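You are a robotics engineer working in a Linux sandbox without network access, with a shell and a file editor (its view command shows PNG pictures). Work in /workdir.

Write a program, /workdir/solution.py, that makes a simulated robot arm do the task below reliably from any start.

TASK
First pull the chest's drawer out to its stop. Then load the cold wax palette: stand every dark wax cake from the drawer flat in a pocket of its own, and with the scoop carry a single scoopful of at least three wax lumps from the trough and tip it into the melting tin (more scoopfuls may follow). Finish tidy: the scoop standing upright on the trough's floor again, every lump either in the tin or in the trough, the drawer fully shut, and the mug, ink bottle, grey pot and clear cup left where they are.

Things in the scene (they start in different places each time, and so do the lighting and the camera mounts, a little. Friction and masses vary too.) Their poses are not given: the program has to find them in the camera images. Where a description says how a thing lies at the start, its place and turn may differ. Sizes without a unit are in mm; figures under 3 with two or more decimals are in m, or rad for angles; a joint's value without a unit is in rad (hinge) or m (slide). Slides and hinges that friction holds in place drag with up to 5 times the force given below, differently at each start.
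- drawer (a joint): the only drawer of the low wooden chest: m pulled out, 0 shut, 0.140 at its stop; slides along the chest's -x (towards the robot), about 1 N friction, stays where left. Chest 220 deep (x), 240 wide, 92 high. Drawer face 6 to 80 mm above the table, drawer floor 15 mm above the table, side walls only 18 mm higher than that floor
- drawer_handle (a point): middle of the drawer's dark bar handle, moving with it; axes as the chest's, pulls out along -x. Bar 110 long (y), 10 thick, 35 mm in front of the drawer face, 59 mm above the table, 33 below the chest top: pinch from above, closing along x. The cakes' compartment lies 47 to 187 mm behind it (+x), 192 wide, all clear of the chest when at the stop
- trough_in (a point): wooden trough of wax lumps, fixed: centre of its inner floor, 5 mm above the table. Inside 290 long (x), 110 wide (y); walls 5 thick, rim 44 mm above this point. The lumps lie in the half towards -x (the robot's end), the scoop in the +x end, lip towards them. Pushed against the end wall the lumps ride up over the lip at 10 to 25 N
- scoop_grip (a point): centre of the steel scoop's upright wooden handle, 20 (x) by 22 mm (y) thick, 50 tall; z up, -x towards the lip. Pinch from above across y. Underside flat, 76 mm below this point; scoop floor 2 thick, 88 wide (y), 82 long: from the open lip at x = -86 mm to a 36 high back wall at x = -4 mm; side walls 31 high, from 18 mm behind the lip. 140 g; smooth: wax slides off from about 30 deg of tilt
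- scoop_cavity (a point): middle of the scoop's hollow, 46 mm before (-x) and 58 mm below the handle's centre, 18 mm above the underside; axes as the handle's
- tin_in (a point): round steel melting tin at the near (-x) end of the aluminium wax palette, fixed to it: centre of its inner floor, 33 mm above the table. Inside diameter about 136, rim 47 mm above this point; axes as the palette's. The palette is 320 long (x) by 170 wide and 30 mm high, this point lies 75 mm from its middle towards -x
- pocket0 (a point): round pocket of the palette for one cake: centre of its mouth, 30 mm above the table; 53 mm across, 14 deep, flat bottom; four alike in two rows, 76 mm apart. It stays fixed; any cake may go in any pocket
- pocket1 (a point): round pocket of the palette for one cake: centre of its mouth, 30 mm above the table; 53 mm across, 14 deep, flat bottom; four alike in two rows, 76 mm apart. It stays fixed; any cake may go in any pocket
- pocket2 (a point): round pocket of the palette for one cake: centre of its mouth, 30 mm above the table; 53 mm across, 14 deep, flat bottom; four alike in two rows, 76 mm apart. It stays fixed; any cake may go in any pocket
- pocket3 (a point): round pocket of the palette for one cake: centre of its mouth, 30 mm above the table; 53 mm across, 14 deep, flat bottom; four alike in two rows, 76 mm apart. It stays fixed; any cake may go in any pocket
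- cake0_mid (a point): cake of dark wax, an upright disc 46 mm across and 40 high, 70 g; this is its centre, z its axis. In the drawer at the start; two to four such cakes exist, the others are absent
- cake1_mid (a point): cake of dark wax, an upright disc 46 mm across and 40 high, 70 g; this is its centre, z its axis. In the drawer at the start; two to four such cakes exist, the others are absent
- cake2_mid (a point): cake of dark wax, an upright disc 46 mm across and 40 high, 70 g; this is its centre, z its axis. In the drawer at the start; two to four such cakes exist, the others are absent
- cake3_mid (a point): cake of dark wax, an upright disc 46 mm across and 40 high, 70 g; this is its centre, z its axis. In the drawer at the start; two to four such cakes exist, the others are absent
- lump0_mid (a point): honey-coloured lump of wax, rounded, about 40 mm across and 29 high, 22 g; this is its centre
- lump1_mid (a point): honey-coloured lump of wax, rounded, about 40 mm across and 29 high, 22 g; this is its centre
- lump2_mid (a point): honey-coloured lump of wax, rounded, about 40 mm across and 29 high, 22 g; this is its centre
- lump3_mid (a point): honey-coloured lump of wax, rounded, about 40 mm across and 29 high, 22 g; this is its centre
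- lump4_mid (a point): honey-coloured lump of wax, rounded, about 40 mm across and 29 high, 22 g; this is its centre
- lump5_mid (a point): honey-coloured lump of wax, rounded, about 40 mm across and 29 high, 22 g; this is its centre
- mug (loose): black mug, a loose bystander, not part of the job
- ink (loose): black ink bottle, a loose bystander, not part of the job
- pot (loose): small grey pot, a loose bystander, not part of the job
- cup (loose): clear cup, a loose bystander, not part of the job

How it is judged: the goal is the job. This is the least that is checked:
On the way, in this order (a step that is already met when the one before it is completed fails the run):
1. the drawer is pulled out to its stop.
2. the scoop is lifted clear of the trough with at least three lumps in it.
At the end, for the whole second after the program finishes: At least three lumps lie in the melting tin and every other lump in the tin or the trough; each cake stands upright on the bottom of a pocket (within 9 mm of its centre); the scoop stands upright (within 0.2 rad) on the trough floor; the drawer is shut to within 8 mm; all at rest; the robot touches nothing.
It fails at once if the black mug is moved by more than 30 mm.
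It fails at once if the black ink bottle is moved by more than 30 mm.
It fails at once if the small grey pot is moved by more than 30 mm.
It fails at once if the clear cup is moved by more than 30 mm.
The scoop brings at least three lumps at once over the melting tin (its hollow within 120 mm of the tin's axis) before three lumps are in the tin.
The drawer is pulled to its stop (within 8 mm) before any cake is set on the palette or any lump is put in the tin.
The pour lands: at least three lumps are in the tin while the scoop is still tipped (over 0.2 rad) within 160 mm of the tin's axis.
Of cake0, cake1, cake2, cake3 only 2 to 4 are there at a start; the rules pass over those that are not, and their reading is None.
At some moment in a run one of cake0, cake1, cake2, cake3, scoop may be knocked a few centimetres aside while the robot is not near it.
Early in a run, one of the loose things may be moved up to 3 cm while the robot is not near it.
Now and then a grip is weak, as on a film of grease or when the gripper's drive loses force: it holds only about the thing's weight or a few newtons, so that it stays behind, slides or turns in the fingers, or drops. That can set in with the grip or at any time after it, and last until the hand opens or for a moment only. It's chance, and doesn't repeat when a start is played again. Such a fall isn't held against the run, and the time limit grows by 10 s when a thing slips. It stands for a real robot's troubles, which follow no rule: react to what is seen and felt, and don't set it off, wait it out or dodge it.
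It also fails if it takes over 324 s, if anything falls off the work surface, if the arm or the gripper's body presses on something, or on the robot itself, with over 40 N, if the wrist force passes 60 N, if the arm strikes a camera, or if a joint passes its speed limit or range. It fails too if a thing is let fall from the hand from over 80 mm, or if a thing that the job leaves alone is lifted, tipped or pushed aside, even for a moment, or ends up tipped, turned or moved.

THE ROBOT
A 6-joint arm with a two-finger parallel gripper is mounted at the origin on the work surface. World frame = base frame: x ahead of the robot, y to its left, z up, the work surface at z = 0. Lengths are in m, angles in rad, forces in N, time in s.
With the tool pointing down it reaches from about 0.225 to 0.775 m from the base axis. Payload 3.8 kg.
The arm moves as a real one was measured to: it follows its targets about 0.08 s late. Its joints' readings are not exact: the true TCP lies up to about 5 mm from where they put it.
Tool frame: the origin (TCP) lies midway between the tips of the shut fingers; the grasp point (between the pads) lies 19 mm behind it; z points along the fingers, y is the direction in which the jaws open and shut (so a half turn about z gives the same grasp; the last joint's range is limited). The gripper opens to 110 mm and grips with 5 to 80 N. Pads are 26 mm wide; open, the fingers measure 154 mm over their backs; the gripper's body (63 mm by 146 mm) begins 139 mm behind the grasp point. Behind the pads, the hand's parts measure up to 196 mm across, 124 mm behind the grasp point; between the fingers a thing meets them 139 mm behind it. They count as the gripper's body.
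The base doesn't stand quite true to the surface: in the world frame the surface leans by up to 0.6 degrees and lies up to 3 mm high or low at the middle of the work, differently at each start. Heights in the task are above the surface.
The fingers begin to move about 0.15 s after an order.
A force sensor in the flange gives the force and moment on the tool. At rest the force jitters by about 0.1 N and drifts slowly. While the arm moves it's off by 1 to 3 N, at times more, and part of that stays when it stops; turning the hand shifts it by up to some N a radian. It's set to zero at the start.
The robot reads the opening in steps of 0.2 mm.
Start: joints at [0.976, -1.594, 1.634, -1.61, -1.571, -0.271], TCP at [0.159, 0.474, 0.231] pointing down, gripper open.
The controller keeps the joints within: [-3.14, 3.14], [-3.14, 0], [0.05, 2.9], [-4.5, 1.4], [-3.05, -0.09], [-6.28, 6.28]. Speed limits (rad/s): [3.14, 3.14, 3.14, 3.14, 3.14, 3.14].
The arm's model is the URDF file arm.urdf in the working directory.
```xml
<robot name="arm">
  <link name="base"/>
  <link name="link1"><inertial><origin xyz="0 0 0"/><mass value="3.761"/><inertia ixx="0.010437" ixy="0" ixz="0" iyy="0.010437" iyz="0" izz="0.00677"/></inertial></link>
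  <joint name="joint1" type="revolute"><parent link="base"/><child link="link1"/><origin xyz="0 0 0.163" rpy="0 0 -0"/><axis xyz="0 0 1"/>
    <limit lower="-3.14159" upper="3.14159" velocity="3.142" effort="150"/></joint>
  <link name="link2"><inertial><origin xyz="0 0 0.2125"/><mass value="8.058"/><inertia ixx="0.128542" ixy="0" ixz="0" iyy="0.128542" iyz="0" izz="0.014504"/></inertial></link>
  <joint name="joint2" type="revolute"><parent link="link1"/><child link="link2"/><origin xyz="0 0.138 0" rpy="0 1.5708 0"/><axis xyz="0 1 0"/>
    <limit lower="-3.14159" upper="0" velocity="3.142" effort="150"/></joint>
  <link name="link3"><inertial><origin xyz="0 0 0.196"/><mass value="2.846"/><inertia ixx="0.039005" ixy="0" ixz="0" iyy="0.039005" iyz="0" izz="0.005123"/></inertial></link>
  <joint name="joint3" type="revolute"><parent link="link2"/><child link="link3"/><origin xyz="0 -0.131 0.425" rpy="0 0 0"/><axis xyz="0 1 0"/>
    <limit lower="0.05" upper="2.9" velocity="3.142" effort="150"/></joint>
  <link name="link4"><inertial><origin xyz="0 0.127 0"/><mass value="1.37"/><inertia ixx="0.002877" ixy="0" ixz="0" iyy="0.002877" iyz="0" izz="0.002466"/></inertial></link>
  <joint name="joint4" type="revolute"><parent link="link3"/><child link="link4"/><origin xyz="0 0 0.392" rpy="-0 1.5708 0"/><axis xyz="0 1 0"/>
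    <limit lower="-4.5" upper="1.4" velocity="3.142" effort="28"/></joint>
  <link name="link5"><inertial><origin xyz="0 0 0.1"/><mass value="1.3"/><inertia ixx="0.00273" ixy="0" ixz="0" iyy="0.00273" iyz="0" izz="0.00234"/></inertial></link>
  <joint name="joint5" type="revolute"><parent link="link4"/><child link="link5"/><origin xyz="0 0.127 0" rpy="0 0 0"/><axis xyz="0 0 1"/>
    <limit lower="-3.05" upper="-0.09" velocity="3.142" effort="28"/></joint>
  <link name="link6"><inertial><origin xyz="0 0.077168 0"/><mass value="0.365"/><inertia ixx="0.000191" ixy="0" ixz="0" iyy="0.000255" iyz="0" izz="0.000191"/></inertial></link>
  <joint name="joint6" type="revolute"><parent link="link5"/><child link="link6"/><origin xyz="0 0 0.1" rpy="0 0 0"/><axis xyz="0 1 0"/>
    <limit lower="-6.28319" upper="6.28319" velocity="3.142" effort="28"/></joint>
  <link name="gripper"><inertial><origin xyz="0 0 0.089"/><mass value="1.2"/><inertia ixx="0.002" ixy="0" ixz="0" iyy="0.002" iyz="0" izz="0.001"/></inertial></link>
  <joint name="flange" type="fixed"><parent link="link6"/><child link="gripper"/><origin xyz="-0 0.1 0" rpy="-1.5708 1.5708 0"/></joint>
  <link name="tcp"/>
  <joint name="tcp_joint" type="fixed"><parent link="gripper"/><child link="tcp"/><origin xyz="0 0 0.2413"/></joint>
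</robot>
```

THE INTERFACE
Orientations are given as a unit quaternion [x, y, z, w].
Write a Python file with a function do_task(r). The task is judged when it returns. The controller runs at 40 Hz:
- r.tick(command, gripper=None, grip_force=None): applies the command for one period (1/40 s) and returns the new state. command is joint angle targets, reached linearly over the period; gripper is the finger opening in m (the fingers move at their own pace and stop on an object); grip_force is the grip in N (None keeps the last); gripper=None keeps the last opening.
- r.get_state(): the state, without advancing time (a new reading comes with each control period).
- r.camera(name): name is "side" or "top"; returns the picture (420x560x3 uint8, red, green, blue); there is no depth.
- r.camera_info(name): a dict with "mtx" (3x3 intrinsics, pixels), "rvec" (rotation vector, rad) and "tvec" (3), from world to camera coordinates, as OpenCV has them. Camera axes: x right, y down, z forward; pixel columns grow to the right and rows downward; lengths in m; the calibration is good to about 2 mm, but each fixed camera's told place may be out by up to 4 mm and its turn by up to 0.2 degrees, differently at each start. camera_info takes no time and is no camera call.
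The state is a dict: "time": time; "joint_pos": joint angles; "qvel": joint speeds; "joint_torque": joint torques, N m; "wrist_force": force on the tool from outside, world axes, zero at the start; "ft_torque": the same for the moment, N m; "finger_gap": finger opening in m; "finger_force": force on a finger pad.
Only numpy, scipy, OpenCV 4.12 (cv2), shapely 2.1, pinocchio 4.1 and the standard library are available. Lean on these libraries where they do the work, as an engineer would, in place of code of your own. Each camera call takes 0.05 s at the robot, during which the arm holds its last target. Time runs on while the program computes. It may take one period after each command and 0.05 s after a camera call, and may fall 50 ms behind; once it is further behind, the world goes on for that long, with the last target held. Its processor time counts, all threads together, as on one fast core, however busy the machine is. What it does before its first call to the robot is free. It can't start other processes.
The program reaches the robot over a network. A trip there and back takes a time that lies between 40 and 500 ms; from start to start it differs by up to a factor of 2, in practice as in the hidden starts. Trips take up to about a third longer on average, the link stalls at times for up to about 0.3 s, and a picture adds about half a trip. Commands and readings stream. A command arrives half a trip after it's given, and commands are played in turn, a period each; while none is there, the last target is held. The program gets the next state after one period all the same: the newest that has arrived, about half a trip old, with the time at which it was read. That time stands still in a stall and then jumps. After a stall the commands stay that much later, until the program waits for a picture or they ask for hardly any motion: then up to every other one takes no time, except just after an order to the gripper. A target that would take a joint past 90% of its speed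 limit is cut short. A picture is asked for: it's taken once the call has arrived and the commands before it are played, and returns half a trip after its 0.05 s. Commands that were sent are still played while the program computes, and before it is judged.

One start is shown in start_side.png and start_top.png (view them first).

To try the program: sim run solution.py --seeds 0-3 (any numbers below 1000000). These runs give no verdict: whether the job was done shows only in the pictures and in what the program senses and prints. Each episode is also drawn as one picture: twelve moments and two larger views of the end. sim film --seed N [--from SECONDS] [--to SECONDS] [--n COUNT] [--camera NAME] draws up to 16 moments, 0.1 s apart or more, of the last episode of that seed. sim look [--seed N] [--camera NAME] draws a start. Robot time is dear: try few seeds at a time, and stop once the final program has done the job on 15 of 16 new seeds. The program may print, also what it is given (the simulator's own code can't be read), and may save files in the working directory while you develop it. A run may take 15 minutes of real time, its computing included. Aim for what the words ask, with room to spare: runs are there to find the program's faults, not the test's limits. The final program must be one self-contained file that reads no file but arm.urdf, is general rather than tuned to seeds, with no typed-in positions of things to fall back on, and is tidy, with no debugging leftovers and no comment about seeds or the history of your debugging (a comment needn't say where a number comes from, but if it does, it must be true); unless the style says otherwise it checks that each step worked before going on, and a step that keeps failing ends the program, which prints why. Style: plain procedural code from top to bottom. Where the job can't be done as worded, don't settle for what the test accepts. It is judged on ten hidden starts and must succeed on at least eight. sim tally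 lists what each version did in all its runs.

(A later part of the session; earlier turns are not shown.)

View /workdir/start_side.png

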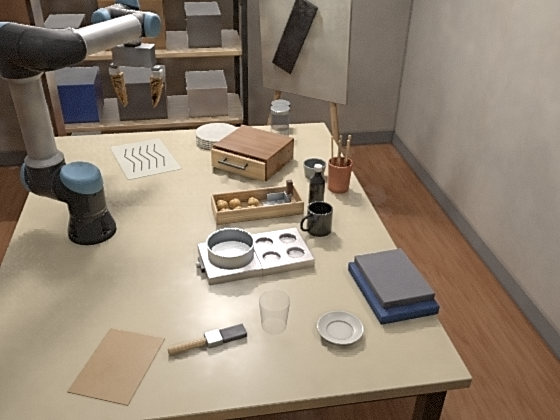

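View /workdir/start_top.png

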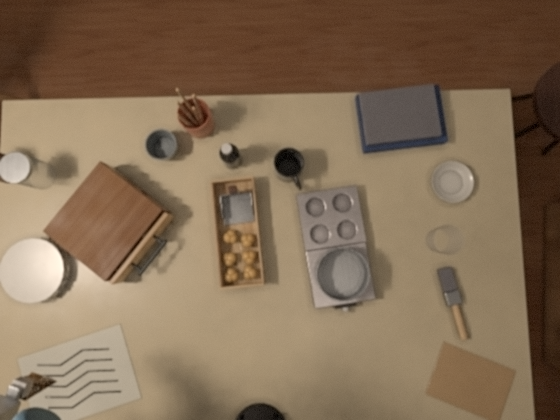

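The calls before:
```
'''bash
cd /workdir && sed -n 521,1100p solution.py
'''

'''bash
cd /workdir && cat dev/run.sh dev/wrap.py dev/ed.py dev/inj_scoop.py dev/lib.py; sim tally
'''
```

```text
        force = arm["state"]["wrist_force"] - zero
        against = -force @ direction
        if np.linalg.norm(force) > limit:
            break
        if gone >= distance:
            return False
        if arm["state"]["time"] > seen:
            seen, across = arm["state"]["time"], force + against * direction + press * DOWN
            if against > 6:
                across[2] = min(across[2], 0)
            aside += np.clip(across * 1.2e-4, -0.003, 0.003) * DT
        if lag() @ direction < 0.22 * speed + 0.0005 + max(against, 0) / 5000:
            gone += speed * DT
        step_to(r, start + gone * direction + aside)
    for point in np.linspace(arm["pose"][:3], arm["pose"][:3] - (lag() @ direction) * direction, 5)[1:]:
        step_to(r, point)
    return True


def set_jaws(r, opening, force=None):
    """Move the fingers gently and wait until they stand still."""
    begin = arm["state"]["finger_gap"]
    for target in np.linspace(begin, opening, int(abs(opening - begin) / 0.06 / DT) + 2)[1:]:
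        tick(r, gripper=target, grip_force=force)
    gaps = {}
    for _ in range(80):
        state = tick(r)
        gaps[state["time"]] = state["finger_gap"]
        if abs(state["finger_gap"] - opening) < 0.0012 or len(gaps) > 14 and np.ptp(list(gaps.values())[-5:]) < 0.0003:
            break


def holding(narrowest, widest, force=0.0):
    """Whether the fingers are shut on something of this width, with at least half of `force`."""
    return narrowest < arm["state"]["finger_gap"] < widest and arm["state"]["finger_force"] >= force / 2


# ---------------------------------------------------------------- from camera to arm coordinates
# The offset between where the camera sees a point and where the arm feels it is fitted to the touches made so
# far, as a constant plus a small slope over the table.
def offset_terms(point):
    place = np.array([1.0, point[0] - 0.5, point[1]])
    spreads = [[0.006, 0.003, 0.003], [0.006, 0.003, 0.003], [0.006, 0.007, 0.007]]
    return np.array([np.kron(axis, place * spread) for axis, spread in zip(np.eye(3), spreads)])


def note_touch(seen, felt, direction):
    arm["touches"].append(np.r_[direction @ offset_terms(seen), direction @ (felt - seen)])


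def to_arm(xy, z):
    point, touches = np.r_[xy, z], np.reshape(arm["touches"], (-1, 10))
    rows, offsets = touches[:, :9], touches[:, 9]
    return point + offset_terms(point) @ np.linalg.solve(rows.T @ rows + 0.0005 ** 2 * np.eye(9), rows.T @ offsets)


def touch_level(r, xy, z, yaw):
    """Measure the height of a level face with the shut fingers."""
    tick(r, gripper=0.0, grip_force=40)
    go_over(r, to_arm(xy, z + 0.014), yaw)
    contact = feel(r, DOWN, 0.028)
    if contact is None:
        raise RuntimeError("felt nothing where the camera shows a surface")
    note_touch(np.r_[xy, z], contact, UP)


def calibrate(r, scene):
    """Touch the chest's top and the table, then a pocket's floor and its wall on four sides."""
    chest, palette = scene["chest"], scene["palette"]
    touch_level(r, to_world(chest, [-0.08, 0]), CHEST_TOP, nearest_turn(chest[2] + np.pi / 2, 0.0))
    touch_level(r, scene["clear"], 0.0, palette[2])
    xy = to_world(palette, POCKETS[0])
    touch_level(r, xy, POCKET_FLOOR, palette[2])
    centre = to_arm(xy, PALETTE_TOP - 0.008)
    for direction, free in ((heading(palette[2]), 0.016), (heading(palette[2] + np.pi / 2), 0.028)):
        move(r, [*centre, palette[2], 0])
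        walls = []
        for side, run_up in ((1, free / 2 - 0.007), (-1, free)):
            move_by(r, side * run_up * direction)
            walls.append(feel(r, side * direction, 0.028))
            if walls[-1] is None:
                raise RuntimeError("could not feel the pocket's wall")
        centre = np.mean(walls, axis=0)
        note_touch(np.r_[xy, centre[2]], centre, direction)
    move(r, [*centre, palette[2], 0])


# ---------------------------------------------------------------- the drawer
def bar_place(chest, opening, along=0.0):
    return to_world(chest, [BAR_SHUT_X - opening, along])


def pull_drawer(r, scene, opening):
    """Pinch the bar, away from the tin if that is close, and pull; returns where the bar stopped, or None."""
    chest, tin = scene["chest"], to_world(scene["palette"], TIN)
    outward = -heading(chest[2])
    near_tin = np.linalg.norm(tin - bar_place(chest, DRAWER_TRAVEL)) < TIN_RADIUS + 0.04
    along = -0.022 * np.sign(to_local(chest, tin)[1]) if near_tin else 0.0
    tick(r, gripper=0.026)
    go_over(r, to_arm(bar_place(chest, opening, along), BAR_Z + 0.009), nearest_turn(chest[2] + np.pi / 2, 0.0))
    feel(r, DOWN, 0.016, 8.0)
    zero, bar = settle(r, 5), None
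    set_jaws(r, 0.0, 25)
    if holding(0.005, 0.016) and (slide(r, outward, DRAWER_TRAVEL - opening - 0.014, 0.045, 20, zero)
                                  or slide(r, outward, 0.028, CREEP, 14, zero)):
        settle(r)
        bar = arm["pose"][:3] - lag()
    set_jaws(r, 0.018)
    move_by(r, 0.03 * UP)
    return bar


def open_drawer(r, scene, view):
    chest = scene["chest"]
    for _ in range(4):
        bar = pull_drawer(r, scene, find_bar(view, chest)[0])
        view = look(r)
        opening = find_bar(view, chest)[0]
        if bar is not None and opening > DRAWER_TRAVEL - 0.006:
            seen = bar_place(chest, opening)
            if abs((bar - to_arm(seen, BAR_Z)) @ heading(chest[2])) < 0.005:
                note_touch(np.r_[seen, BAR_Z], bar, heading(chest[2]))
            return view
        print(f"the drawer is {opening * 1000:.0f} mm out and not surely at its stop")
    raise RuntimeError("the drawer does not come out to its stop")


def shut_drawer(r, scene, view):
    """Push on the top of the drawer's face with the edge of the shut fingers, behind and above the bar."""
    chest = scene["chest"]
    inward = heading(chest[2])
    for _ in range(3):
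        opening = find_bar(view, chest)[0]
        tick(r, gripper=0.0, grip_force=40)
        go_over(r, to_arm(bar_place(chest, opening - 0.012), DRAWER_FACE_TOP + 0.006), chest[2])
        feel(r, DOWN, 0.016)
        zero = settle(r, 5)
        stopped = slide(r, inward, opening - 0.004, 0.045, 20, zero) or slide(r, inward, 0.03, CREEP, 14, zero)
        move_by(r, -0.008 * inward)
        view = look(r)
        if stopped and find_bar(view, chest)[0] < 0.006:
            return view
        print("the drawer is not shut yet")
    raise RuntimeError("the drawer does not shut")


# ---------------------------------------------------------------- picking with the fingers
PICK_OPENING, PICK_FORCE = 0.062, 15


def obstacles(view, scene, xy):
    """Outlines and heights of what a finger could meet around the piece of wax at xy."""
    shapes = fixed_shapes(scene)
    for places, radius, height in ((find_cakes(view, scene), CAKE_RADIUS, CAKE_HEIGHT),
                                   (find_lumps(view, scene), LUMP_RADIUS, LUMP_HEIGHT)):
        shapes += [(Point(other).buffer(radius), floor_under(scene, other) + height)
                   for other in places if 0.02 < np.linalg.norm(other - xy) < 0.12]
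    cells = grid((xy[0] - 0.1, xy[0] + 0.1, xy[1] - 0.1, xy[1] + 0.1), 0.008)
    grey = (sample(view, "metal", cells, 0.05) > 0.06) | (sample(view, "light", cells, 0.05) < 0.2)
    grey &= ~within(scene["palette"], centred(PALETTE_SIZE, 0.015), cells) & ~in_drawer(scene, cells)
    grey &= np.linalg.norm(cells - xy, axis=-1) > CAKE_RADIUS + 0.008
    return shapes + [(Point(cell).buffer(0.005, 2), 0.10) for cell in cells[grey]]


def finger_room(shapes, xy, yaw, tip_z):
    """The least gap between the open fingers and the obstacles; an overlap counts as negative."""
    room = 0.010
    for shape, top in shapes:
        if top > tip_z and shape.distance(Point(xy)) < 0.09:
            inner, outer = PICK_OPENING / 2, PICK_OPENING / 2 + FINGER_TAPER * (top - tip_z)
            fingers = unary_union([placed_box(np.r_[xy, yaw], (-PAD_HALF_WIDTH, PAD_HALF_WIDTH, *across))
                                   for across in ((inner, outer), (-outer, -inner))])
            room = min(room, fingers.distance(shape) - fingers.intersection(shape).area / (2 * PAD_HALF_WIDTH))
    return room


def roomiest_yaw(shapes, xy, tip_z, usual):
    """The room and the yaw of the best grasp at xy; the `usual` yaw where that is roomy enough."""
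    turns = np.arange(-np.pi / 2, np.pi / 2, np.pi / 12)
    room, yaw = max((finger_room(shapes, xy, usual + turn, tip_z) - 0.001 * abs(turn), usual + turn) for turn in turns)
    return room, nearest_turn(yaw, bearing(xy))


def pick(r, xy, top, tip_z, yaw, widths):
    """Lower the open fingers beside a piece of wax, pinch it and lift it; True if it is firmly held."""
    tick(r, gripper=PICK_OPENING)
    go_over(r, to_arm(xy, top + 0.005), yaw)
    feel(r, DOWN, top + 0.005 - tip_z)
    if arm["pose"][2] < to_arm(xy, top - 0.010)[2]:
        set_jaws(r, widths[0] - 0.012, PICK_FORCE)
        if holding(*widths, PICK_FORCE):
            move_by(r, 0.03 * UP)
            settle(r)
            if holding(*widths, PICK_FORCE):
                return True
            feel(r, DOWN, 0.03)
    print("no firm grip")
    let_go(r)
    return False


def let_go(r):
    set_jaws(r, PICK_OPENING - 0.004)
    move_by(r, 0.03 * UP)


# ---------------------------------------------------------------- the cakes
CAKE_TIP_Z = 0.020  # of the finger tips above a held cake's bottom
CAKE_WIDTHS = (0.041, 0.049)


def seat_cake(r, palette, pocket):
    """Lower the held cake into a pocket, trying spots around its centre if it lands on the rim; True if it is in.

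    The pocket's floor is known by its height or, if the cake has slid in the fingers, by its depth below the rim.
    The jaws go diagonally, which keeps the fingers over the palette and clear of the tin and the other cakes.
    """
    yaw = nearest_turn(palette[2] + np.sign(pocket[1]) * np.pi / 4, np.clip(arm["pose"][3], -1, 1))
    floor = to_arm(to_world(palette, pocket), POCKET_FLOOR + CAKE_TIP_Z)
    go_over(r, np.r_[floor[:2], TRAVEL_Z], yaw, speed=CARRY)
    for height, speed in ((0.04, CARRY), (0.019, 0.03)):
        if not holding(*CAKE_WIDTHS):
            return False
        move(r, [*floor + height * UP, yaw, 0], speed)
    landings = []
    for offset in [np.zeros(2), *ring(0.0045, 6)[[0, 3, 1, 4, 2, 5]] @ rot2(yaw).T]:
        if not holding(*CAKE_WIDTHS):
            return False
        move(r, np.r_[floor[:2] + offset, arm["pose"][2:]], GENTLE)
        feel(r, DOWN, arm["pose"][2] - floor[2] + 0.005)
        landings.append(arm["pose"][:3].copy())
        lowest, highest = min(landings, key=lambda point: point[2]), max(point[2] for point in landings)
        if arm["pose"][2] < max(floor[2] + 0.006, highest - 0.009):
            return holding(*CAKE_WIDTHS)
        rise(r, max(highest, lowest[2] + PALETTE_TOP - POCKET_FLOOR) + 0.003, GENTLE)
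        if lowest[2] < highest - 0.009:
            move(r, np.r_[lowest[:2], arm["pose"][2:]], GENTLE)
            feel(r, DOWN, 0.025)
            return holding(*CAKE_WIDTHS)
    return False


def set_aside(r, scene, pitch=0.0):
    """Put the held cake down on the clear spot of the table; pitched by 1 rad, a lying cake drops onto its face."""
    yaw = bearing(scene["clear"]) - np.pi / 2
    go_over(r, to_arm(scene["clear"], 0.055), yaw if pitch else nearest_turn(yaw, arm["pose"][3]), pitch, CARRY)
    feel(r, DOWN, 0.05, 3.0)
    let_go(r)


def choose_cake(view, scene, places):
    """The cake to take next: one on the clear spot, else the one with the most room for the fingers."""
    cakes = []
    for rough in places:
        xy = fit_cake(view, scene, rough)
        floor, shapes = floor_under(scene, xy), obstacles(view, scene, xy)
        room, yaw = roomiest_yaw(shapes, xy, floor + CAKE_TIP_Z, scene["chest"][2])
        cakes.append({"rough": rough, "xy": xy, "floor": floor, "shapes": shapes, "room": room, "yaw": yaw})
    return max(cakes, key=lambda cake: (np.linalg.norm(cake["xy"] - scene["clear"]) < 0.08, cake["room"]))


def stands_upright(r, scene, view, cake):
    """Tell by a touch on its top whether a cake stands upright. If not, move it to the clear spot, tipping it up."""
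    frame = fit_lying_cake(view, scene, cake["rough"])
    tick(r, gripper=0.0)
    above = SCOOP_HANDLE_TOP + 0.01 if in_trough(scene, frame[:2]) else 0.075
    go_over(r, to_arm(frame[:2], cake["floor"] + above), nearest_turn(frame[2] + np.pi / 2, 0.5))
    feel(r, DOWN, above - 0.02, 2.5)
    top = arm["pose"][2] - to_arm(frame[:2], 0.0)[2]
    move_by(r, 0.02 * UP)
    if abs(top - cake["floor"] - CAKE_HEIGHT) < 0.003:
        return True
    print("a cake has toppled; standing it up")
    tip_z = max(top - CAKE_RADIUS - 0.008, max(cake["floor"], PALETTE_TOP * (cake["floor"] == POCKET_FLOOR)) + 0.003)
    yaw = max(frame[2] + np.array([0, np.pi / 2]), key=lambda yaw: min(finger_room(cake["shapes"], frame[:2], yaw, tip_z), 0))
    if pick(r, frame[:2], top, tip_z, nearest_turn(yaw, 0.0), (CAKE_HEIGHT - 0.006, PICK_OPENING - 0.002)):
        lay_level = abs(top - cake["floor"] - 2 * CAKE_RADIUS) < 0.003
        set_aside(r, scene, 1.0 if lay_level and holding(*CAKE_WIDTHS) else 0.0)
    return False


def loose_cakes(view, scene):
    """The cakes that are not where one was felt to go into a pocket; forgets pockets that no longer hold theirs."""
    places = find_cakes(view, scene)
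    centres = [to_local(scene["palette"], fit_cake(view, scene, xy)) for xy in places]

    def still_filled(pocket):
        spots = to_world(scene["palette"], pocket + ring(0.01))
        now, empty = (sample(seen, "wood", spots, POCKET_FLOOR + CAKE_HEIGHT).mean() for seen in (view, scene["start"]))
        return now > empty + 0.04 and not 0.009 < distance_to(centres, pocket) < 0.03

    scene["filled"] = [i for i in scene["filled"] if still_filled(POCKETS[i])]
    loose = [xy for xy, centre in zip(places, centres) if distance_to(POCKETS[scene["filled"]], centre) > 0.009]
    waiting = [xy for xy in loose if in_drawer(scene, xy)]
    strays = sorted((xy for xy in loose if not in_drawer(scene, xy)), key=lambda xy: in_trough(scene, xy))
    return waiting + strays[:max(len(scene["cakes"]) - len(scene["filled"]) - len(waiting), 0)]


def load_cakes(r, scene, view):
    """Bring the loose cakes into pockets; one that has moved since the drawer was opened may have toppled."""
    for _ in range(14):
        loose = loose_cakes(view, scene)
        if not loose:
            if len(scene["filled"]) < len(scene["cakes"]):
                raise RuntimeError("a cake is lost from view")
            return view
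        cake = choose_cake(view, scene, loose)
        upright = distance_to(scene["cakes"], cake["rough"]) < 0.01 or stands_upright(r, scene, view, cake)
        if upright and pick(r, cake["xy"], cake["floor"] + CAKE_HEIGHT, cake["floor"] + CAKE_TIP_Z, cake["yaw"], CAKE_WIDTHS):
            others = [to_local(scene["palette"], xy) for xy in loose if xy is not cake["rough"]]
            index = max((i for i in range(len(POCKETS)) if i not in scene["filled"]),
                        key=lambda i: min(distance_to(others, POCKETS[i]), 0.07))
            if seat_cake(r, scene["palette"], POCKETS[index]):
                scene["filled"].append(index)
                let_go(r)
            elif holding(*CAKE_WIDTHS):
                print("the cake does not go in; setting it aside to grip it anew")
                set_aside(r, scene)
            else:
                print("the cake slipped out of the fingers")
        view = look(r)
    raise RuntimeError("the cakes do not get into their pockets")


# ---------------------------------------------------------------- the scoop and the lumps
SCOOP_TIP_Z = 0.054  # of the finger tips above the held scoop's underside
SCOOP_WIDTHS, SCOOP_FORCE = (0.016, 0.026), 75
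LIP, HEEL = np.array([SCOOP_BODY[0], 0, -SCOOP_TIP_Z]), np.array([SCOOP_BODY[1], 0, -SCOOP_TIP_Z])
SCOOP_REST_X = 0.112  # of its handle along the trough
LUMP_WIDTHS = (0.020, 0.046)


def move_part(r, part, point, yaw, pitch, speed=GENTLE, turn_rate=0.6):
    """Move the held scoop so that its lip or heel goes straight to a point."""
    pose = np.r_[point, yaw, pitch]
    pose[:3] -= hand_axes(pose) @ part
    move(r, pose, speed, part, turn_rate)


def along_trough(scene, x, z):
    return to_arm(to_world(scene["trough"], [x, 0]), z)


def grasp_scoop(r, scene, scoop):
    floor = floor_under(scene, to_world(scoop, [-0.04, 0]))
    tick(r, gripper=0.056)
    go_over(r, to_arm(scoop[:2], floor + SCOOP_HANDLE_TOP + 0.006), nearest_turn(scoop[2], 0.0, 2 * np.pi))
    if feel(r, DOWN, SCOOP_HANDLE_TOP + 0.006 - SCOOP_TIP_Z) is None:
        set_jaws(r, 0.004, SCOOP_FORCE)
        if holding(*SCOOP_WIDTHS, SCOOP_FORCE):
            return True
    print("no firm grip on the scoop")
    release_scoop(r)
    return False


def release_scoop(r):
    set_jaws(r, 0.05)
    move_by(r, 0.06 * UP)


def fill_scoop(r, scene, gap):
    """Run the held scoop along the trough's floor until its lip is `gap` from the end wall; True if still held."""
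    yaw, ahead = scene["trough"][2], -heading(scene["trough"][2])
    move_by(r, 0.004 * UP)
    x = min(to_local(scene["trough"], arm["pose"][:2])[0], SCOOP_REST_X + 0.01)
    move(r, [*along_trough(scene, x, TROUGH_FLOOR + SCOOP_TIP_Z + 0.005), yaw, 0], GENTLE)
    zero = settle(r, 5)
    feel(r, DOWN, 0.012, 3.0)
    settle(r)
    end = along_trough(scene, -TROUGH_SIZE[0] / 2 + gap - LIP[0], 0.0)
    slide(r, ahead, (end - arm["pose"][:3]) @ ahead - 0.10, 0.03, 12, zero, press=2.5)
    for sideways in (0.004, -0.008, 0.008, -0.008, 0.008, -0.008, 0.008, -0.004):  # wriggle when the lumps jam
        slide(r, ahead, (end - arm["pose"][:3]) @ ahead, 0.013, 30, zero, press=2.5)
        if (end - arm["pose"][:3]) @ ahead < 0.011:
            break
        move_by(r, -0.008 * ahead + sideways * heading(yaw + np.pi / 2))
        settle(r)
    move_by(r, -0.003 * ahead)
    settle(r)
    return holding(*SCOOP_WIDTHS, SCOOP_FORCE)


def lift_scoop(r, scene):
    """Tip the scoop back, lift it over the trough and turn it so that the forearm does not hide it."""
    yaw, pitch, middle = scene["trough"][2], 0.55, (LIP + HEEL) / 2
    move_part(r, HEEL, arm["pose"][:3] + hand_axes(arm["pose"]) @ HEEL + 0.005 * UP, yaw, pitch, turn_rate=0.4)
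    move_part(r, HEEL, along_trough(scene, -0.02, TROUGH_RIM + 0.035), yaw, pitch)
    move_part(r, middle, arm["pose"][:3] + hand_axes(arm["pose"]) @ middle, yaw - 0.6, pitch)
    settle(r)


def count_scoopful(view, pose):
    """How many lumps lie well inside the scoop that is held at this pose."""
    cells = grid(np.add(SCOOP_BODY, [-0.004, 0.004, 0, 0]), 0.002)
    points = np.dstack([cells, np.full(cells.shape[:2], LUMP_HEIGHT * 0.7 - SCOOP_TIP_Z)]) @ hand_axes(pose).T
    points += 2 * pose[:3] - to_arm(pose[:2], pose[2])
    counts = []
    for channel in ("lump", "pale_lump"):
        honey = sample(view, channel, points[..., :2], points[..., 2])
        lumps = find_blobs(honey, cells, 0.005, max(0.22, 0.4 * honey.max()), 0.026)
        counts.append(sum(LIP[0] + 0.006 < x < HEEL[0] - 0.006 and abs(y) < SCOOP_BODY[3] - 0.009 for x, y in lumps))
    return max(counts) if counts[0] >= 2 else counts[0]


def pour(r, scene):
    """Carry the scoop to the tin and tip it there, across the arm's reach so that the wrist has room."""
    tin = to_world(scene["palette"], TIN)
    yaw = bearing(tin) + 1.2 * np.sign(bearing(scene["trough"]) - bearing(tin))
    spot = tin + 0.016 * heading(yaw)[:2]
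    move(r, np.r_[arm["pose"][:2], TRAVEL_Z, arm["pose"][3], 0.35], GENTLE, turn_rate=0.6)
    move_part(r, LIP, to_arm(spot, TIN_RIM + 0.06), yaw, 0.35, 0.15, 0.8)
    move_part(r, LIP, to_arm(spot, TIN_RIM + 0.014), yaw, -0.3)
    move_part(r, LIP, to_arm(spot, TIN_RIM + 0.010), yaw, -0.95, turn_rate=0.3)
    for _ in range(int(0.8 / DT)):
        tick(r)
    move_part(r, LIP, to_arm(spot, TIN_RIM + 0.05), yaw, -0.95)
    move_part(r, LIP, to_arm(spot, TIN_RIM + 0.06), yaw, 0.0, turn_rate=0.9)


def stand_scoop(r, scene, x):
    """Set the scoop down in the trough; True if it was felt to land flat on the floor."""
    landed = False
    if holding(*SCOOP_WIDTHS):
        floor = along_trough(scene, x, TROUGH_FLOOR + SCOOP_TIP_Z)
        go_over(r, floor + 0.06 * UP, scene["trough"][2], speed=CARRY)
        contact = feel(r, DOWN, 0.068)
        landed = contact is not None and contact[2] < floor[2] + 0.005
    release_scoop(r)
    return landed


def scoop_once(r, scene, scoop, gap):
    """Take one scoopful to the tin and put the scoop back; True if it was felt to land flat on the floor."""
    if not grasp_scoop(r, scene, scoop):
        return True
    if not fill_scoop(r, scene, gap):
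        print("the grip on the scoop gave way")
        release_scoop(r)
        return True
    lift_scoop(r, scene)
    count = count_scoopful(take_view(r), arm["pose"]) if holding(*SCOOP_WIDTHS, SCOOP_FORCE) else 0
    print(f"{count} lumps in the scoop")
    if count >= 3:
        pour(r, scene)
    return stand_scoop(r, scene, SCOOP_REST_X)


def clearest_spot(scene, lumps, xs, reach):
    """The first of the places along the trough that is `reach` clear of lumps, or else the clearest."""
    return max(xs, key=lambda x: min(distance_to(lumps, to_world(scene["trough"], [x, 0])), reach))


def return_lump(r, scene, view, xy, scoop):
    """Put a spilt lump back in the trough, before the scoop's lip."""
    floor = floor_under(scene, xy)
    tip_z = max(floor, PALETTE_TOP if floor == POCKET_FLOOR else 0) + 0.003
    _, yaw = roomiest_yaw(obstacles(view, scene, xy), xy, tip_z, 0.0)
    if pick(r, xy, floor + LUMP_HEIGHT, tip_z, yaw, LUMP_WIDTHS):
        lip_x = to_local(scene["trough"], scoop[:2])[0] + LIP[0]
        x = clearest_spot(scene, find_lumps(view, scene), np.arange(-0.12, max(lip_x - 0.02, -0.11), 0.01), 0.045)
        go_over(r, along_trough(scene, x, TROUGH_RIM + 0.005), scene["trough"][2])
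        feel(r, DOWN, TROUGH_RIM - TROUGH_FLOOR - 0.003)
        let_go(r)


def load_tin(r, scene, view):
    """Scoop until three lumps are in the tin, with the scoop standing in the trough and no lump lying about."""
    standing, tries = True, 0
    for _ in range(14):
        lumps, scoop = find_lumps(view, scene)[:LUMP_COUNT], find_scoop(view, scene)
        spilt = [xy for xy in lumps if not in_tin(scene, xy) and not in_trough(scene, xy)]
        melting, left = (sum(inside(scene, xy) for xy in lumps) for inside in (in_tin, in_trough))
        aligned = abs(nearest_turn(scoop[2] - scene["trough"][2], 0.0, 2 * np.pi)) < 0.4
        if not (standing and aligned and in_trough(scene, to_world(scoop, [-0.04, 0]))):
            print("standing the scoop in the trough anew")
            if grasp_scoop(r, scene, scoop):
                x = clearest_spot(scene, lumps, np.arange(SCOOP_REST_X - 0.045, -0.09, -0.01), 0.065) + 0.045
                standing = stand_scoop(r, scene, x)
        elif spilt:
            print("a lump lies about; putting it back")
            return_lump(r, scene, view, spilt[0], scoop)
        elif melting < 3 <= left or melting == 0:
            standing = scoop_once(r, scene, scoop, 0.024 if tries + melting == 0 else 0.004)
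            tries += 1
        else:
            print(f"{melting} lumps in the tin, {left} in the trough")
            return view
        view = look(r)
    raise RuntimeError("the lumps and the scoop do not get to their places")


# ---------------------------------------------------------------- the job
def do_task(r):
    try:
        start_arm(r)
        view = take_view(r)
        scene = survey(view)
        calibrate(r, scene)
        view = open_drawer(r, scene, view)
        scene.update(filled=[], cakes=[xy for xy in find_cakes(view, scene) if in_drawer(scene, xy)])
        print(f"the drawer is open and holds {len(scene['cakes'])} cakes")
        if len(scene["cakes"]) < 2:
            raise RuntimeError("fewer than two cakes are to be seen in the drawer")
        view = load_cakes(r, scene, view)
        view = load_tin(r, scene, view)
        view = load_cakes(r, scene, view)
        view = shut_drawer(r, scene, view)
        # A last look over everything, in case a thing was knocked meanwhile.
        view = load_cakes(r, scene, view)
        load_tin(r, scene, view)
        print(f"done: {len(scene['filled'])} cakes in pockets, the scoop in the trough, the drawer shut")
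    except RuntimeError as problem:
        print(f"stopped: {problem}")
```

```text
#!/bin/bash
# usage: run.sh program seeds
cd /workdir; cat $1 dev/wrap.py > dev/w.py
sim run dev/w.py --seeds $2 | tee dev/out.txt | grep -v KEY
awk '/^seed [0-9]+:/{s=$2; sub(":","",s)} /KEY/{print s,$2}' dev/out.txt | while read s k; do [ -f dev/log_$k.pkl ] && mv dev/log_$k.pkl dev/L$s.pkl; done

_task = do_task
def do_task(r):
    import pickle, glob, sys, os
    np.set_printoptions(precision=4, suppress=True, linewidth=200)
    class W:
        def tick(s, q, **k):
            
            if log and log[-1][1]['time'] > 315: raise RuntimeError('dev: nearly out of time')
            st = r.tick(q, **k); f = sys._getframe(1); names = []
            while f and len(names) < 5: names.append(f.f_code.co_name); f = f.f_back
            log.append((np.array(q), st, '<'.join(names[1:]))); return st
        def get_state(s): return r.get_state()
        def camera_info(s, n): return r.camera_info(n)
        def camera(s, n):
            im = r.camera(n); ims.append((n, r.get_state()['time'], im, arm['pose'].copy())); return im
    log, ims = [], []
    key = '%08d' % (int(abs(r.camera_info('top')['tvec'][0]) * 1e12) % 10**8)
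    print('KEY', key)
    try: _task(W())
    finally:
        pickle.dump(dict(log=log, ims=ims, top=r.camera_info('top'), side=r.camera_info('side'), touches=arm["touches"]), open(f'dev/log_{key}.pkl', 'wb'))
s=open('/workdir/solution.py').read()
def rep(a,b):
    global s
    assert s.count(a)==1,(s.count(a),a)
    s=s.replace(a,b)
    open('/workdir/solution.py','w').write(s)

_tick0 = tick
_inj = dict(count=0, cur=None, done=False)
def tick(r, q=None, **g):
    import sys
    f = sys._getframe(1); names = []
    while f: names.append(f.f_code.co_name); f = f.f_back
    where, at, opening, ticks = PLAN
    if where in names and not _inj['done']:
        _inj['count'] += 1
        if _inj['count'] == at:
            print('INJECT', PLAN, arm['state']['time']); g = dict(gripper=opening); _inj.update(cur=ticks, done=True)
    if _inj['cur'] is not None:
        _inj['cur'] -= 1
        if _inj['cur'] == 0: g = dict(gripper=0.004); _inj['cur'] = None
    return _tick0(r, q, **g)
def do_task(r):
    start_arm(r); view = take_view(r); scene = survey(view); calibrate(r, scene)
    try: load_tin(r, scene, look(r))
    except RuntimeError as e: print('stopped', e)
import pickle,numpy as np,cv2
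def load(i): return pickle.load(open(f'/workdir/dev/c{i}.pkl','rb'))
def proj(info,P):
    R=cv2.Rodrigues(np.array(info['rvec']))[0]; P=np.asarray(P,float)
    c=P@R.T+info['tvec']; u=c@np.array(info['mtx']).T
    return u[...,:2]/u[...,2:]
def rect(img,info,z,x0,x1,y0,y1,res):
    xs=np.arange(x1,x0,-res); ys=np.arange(y1,y0,-res)
    X,Y=np.meshgrid(xs,ys,indexing='ij')
    u=proj(info,np.stack([X,Y,X*0+z],-1)).astype(np.float32)
    return cv2.remap(img,u[...,0],u[...,1],cv2.INTER_CUBIC)
def L(s): return pickle.load(open(f'/workdir/dev/L{s}.pkl','rb'))
def trace(s,t0,t1,k=2):
    import runpy,os
    os.chdir('/workdir'); import pinocchio as pin
    M=pin.buildModelFromUrdf('arm.urdf'); D=M.createData(); F=M.getFrameId('tcp')
    def fk(q): pin.framesForwardKinematics(M,D,np.array(q)); return D.oMf[F].translation*1000
    np.set_printoptions(precision=1,suppress=True,linewidth=200)
    for q,st,n in [e for e in L(s)['log'] if t0<=e[1]['time']<=t1][::k]:
        print('%.2f'%st['time'],fk(q),fk(st['joint_pos']),st['wrist_force'],'%.1f %.1f'%(st['finger_gap']*1000,st['finger_force']),n)
def phases(s):
    last=None
    for q,st,n in L(s)['log']:
        n=[x for x in n.split('<') if x not in('step_to','move','move_by','rest_force','<listcomp>')][:2]
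        if n!=last: print('%.1f'%st['time'],'<'.join(n),end=' | '); last=n
    print()
def sheet(s,idx=None,crop=(100,350,130,450),k=2,cols=3,out='dev/t.png',scrop=(80,330,140,460)):
    d=L(s); ims=d['ims'][::2]; o=[]
    for j in (idx if idx is not None else range(len(ims))):
        n,t,im,_=ims[j]; c=crop if n=='top' else scrop
        a=cv2.resize(im[c[0]:c[1],c[2]:c[3]],None,fx=k,fy=k,interpolation=cv2.INTER_CUBIC); cv2.putText(a,f'{j} {t:.1f}',(5,20),0,0.7,(255,255,255),2); o.append(a)
    while len(o)%cols: o.append(o[0]*0)
    cv2.imwrite(out,np.vstack([np.hstack(o[i:i+cols]) for i in range(0,len(o),cols)])[...,::-1])
def views(s):
    import solution as S
    d=L(s); out=[]
    for j in range(len(d['ims'])//2):
        n,t,_,pose=d['ims'][2*j]
        if n!='top': continue
        im=np.mean([d['ims'][2*j][2],d['ims'][2*j+1][2]],0); v=S.make_view(im,d['top']); v['im']=im.astype(np.float32); v['t']=t; v['pose']=pose; v['park']=j==0 or (abs(pose[1])<1e-6); out.append(v)
    return out
def crop(v,f,b,z,res,ch='im',k=1.4):
    import solution as S
    uv=S.project(v,S.to_world(f,S.grid(b,res)),z).astype(np.float32); a=np.clip(cv2.remap(v[ch].astype(np.float32),uv[...,0],uv[...,1],cv2.INTER_CUBIC)*k,0,255).astype(np.uint8)
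    return a if a.ndim==3 else cv2.applyColorMap(a,cv2.COLORMAP_JET)[...,::-1]
def ends(seeds,out='dev/t.png',cols=4):
    o=[]
    for s in seeds:
        im=L(s)['ims'][-1][2]; a=cv2.resize(im[90:360,40:460],None,fx=1.2,fy=1.2,interpolation=cv2.INTER_CUBIC); cv2.putText(a,str(s),(5,20),0,0.7,(255,255,255),2); o.append(a)
    while len(o)%cols: o.append(o[0]*0)
    cv2.imwrite(out,np.vstack([np.hstack(o[i:i+cols]) for i in range(0,len(o),cols)])[...,::-1])
def seats(s):
    n=[];last=''
    for q,st,nm in L(s)['log']:
        k='feel' if 'feel<seat_cake' in nm else 'seat' if 'seat_cake' in nm else ''
        if k and not last: n.append(0)
        if k=='feel' and last!='feel': n[-1]+=1
        last=k
    return n
versions 1-8: 37 runs
version 9, dev/w.py: 1 runs, on seeds 5; peak wrist force 28 N, highest fall 0 mm, largest shift of a thing to be left alone 0 mm
version 10, dev/w.py: 1 runs, on seeds 5; peak wrist force 31 N, highest fall 2 mm, largest shift of a thing to be left alone 0 mm
version 11, dev/w.py: 2 runs, on seeds 6-7; peak wrist force 26 N, highest fall 112 mm, largest shift of a thing to be left alone 2 mm
version 12, dev/w.py: 3 runs, on seeds 6-8; peak wrist force 25 N, highest fall 110 mm, largest shift of a thing to be left alone 0 mm
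version 13, dev/w.py: 8 runs, on seeds 30-37; peak wrist force 38 N, highest fall 70 mm, largest shift of a thing to be left alone 0 mm
version 14, dev/w.py: 1 runs, on seeds 40; peak wrist force 26 N, highest fall 0 mm, largest shift of a thing to be left alone 0 mm
version 15, dev/w.py: 1 runs, on seeds 41; peak wrist force 20 N, highest fall 0 mm, largest shift of a thing to be left alone 0 mm
version 16, dev/w.py: 1 runs, on seeds 42; peak wrist force 35 N, highest fall 67 mm, largest shift of a thing to be left alone 8 mm
version 17, dev/w.py: 1 runs, on seeds 43; peak wrist force 33 N, highest fall 41 mm, largest shift of a thing to be left alone 26 mm
version 18, dev/w.py: 1 runs, on seeds 40; peak wrist force 26 N, highest fall 53 mm, largest shift of a thing to be left alone 0 mm
version 19, dev/w.py: 1 runs, on seeds 41; peak wrist force 29 N, highest fall 63 mm, largest shift of a thing to be left alone 0 mm
version 20, dev/w.py: 1 runs, on seeds 42; peak wrist force 34 N, highest fall 25 mm, largest shift of a thing to be left alone 0 mm
The program as it stands hasn't run.
```

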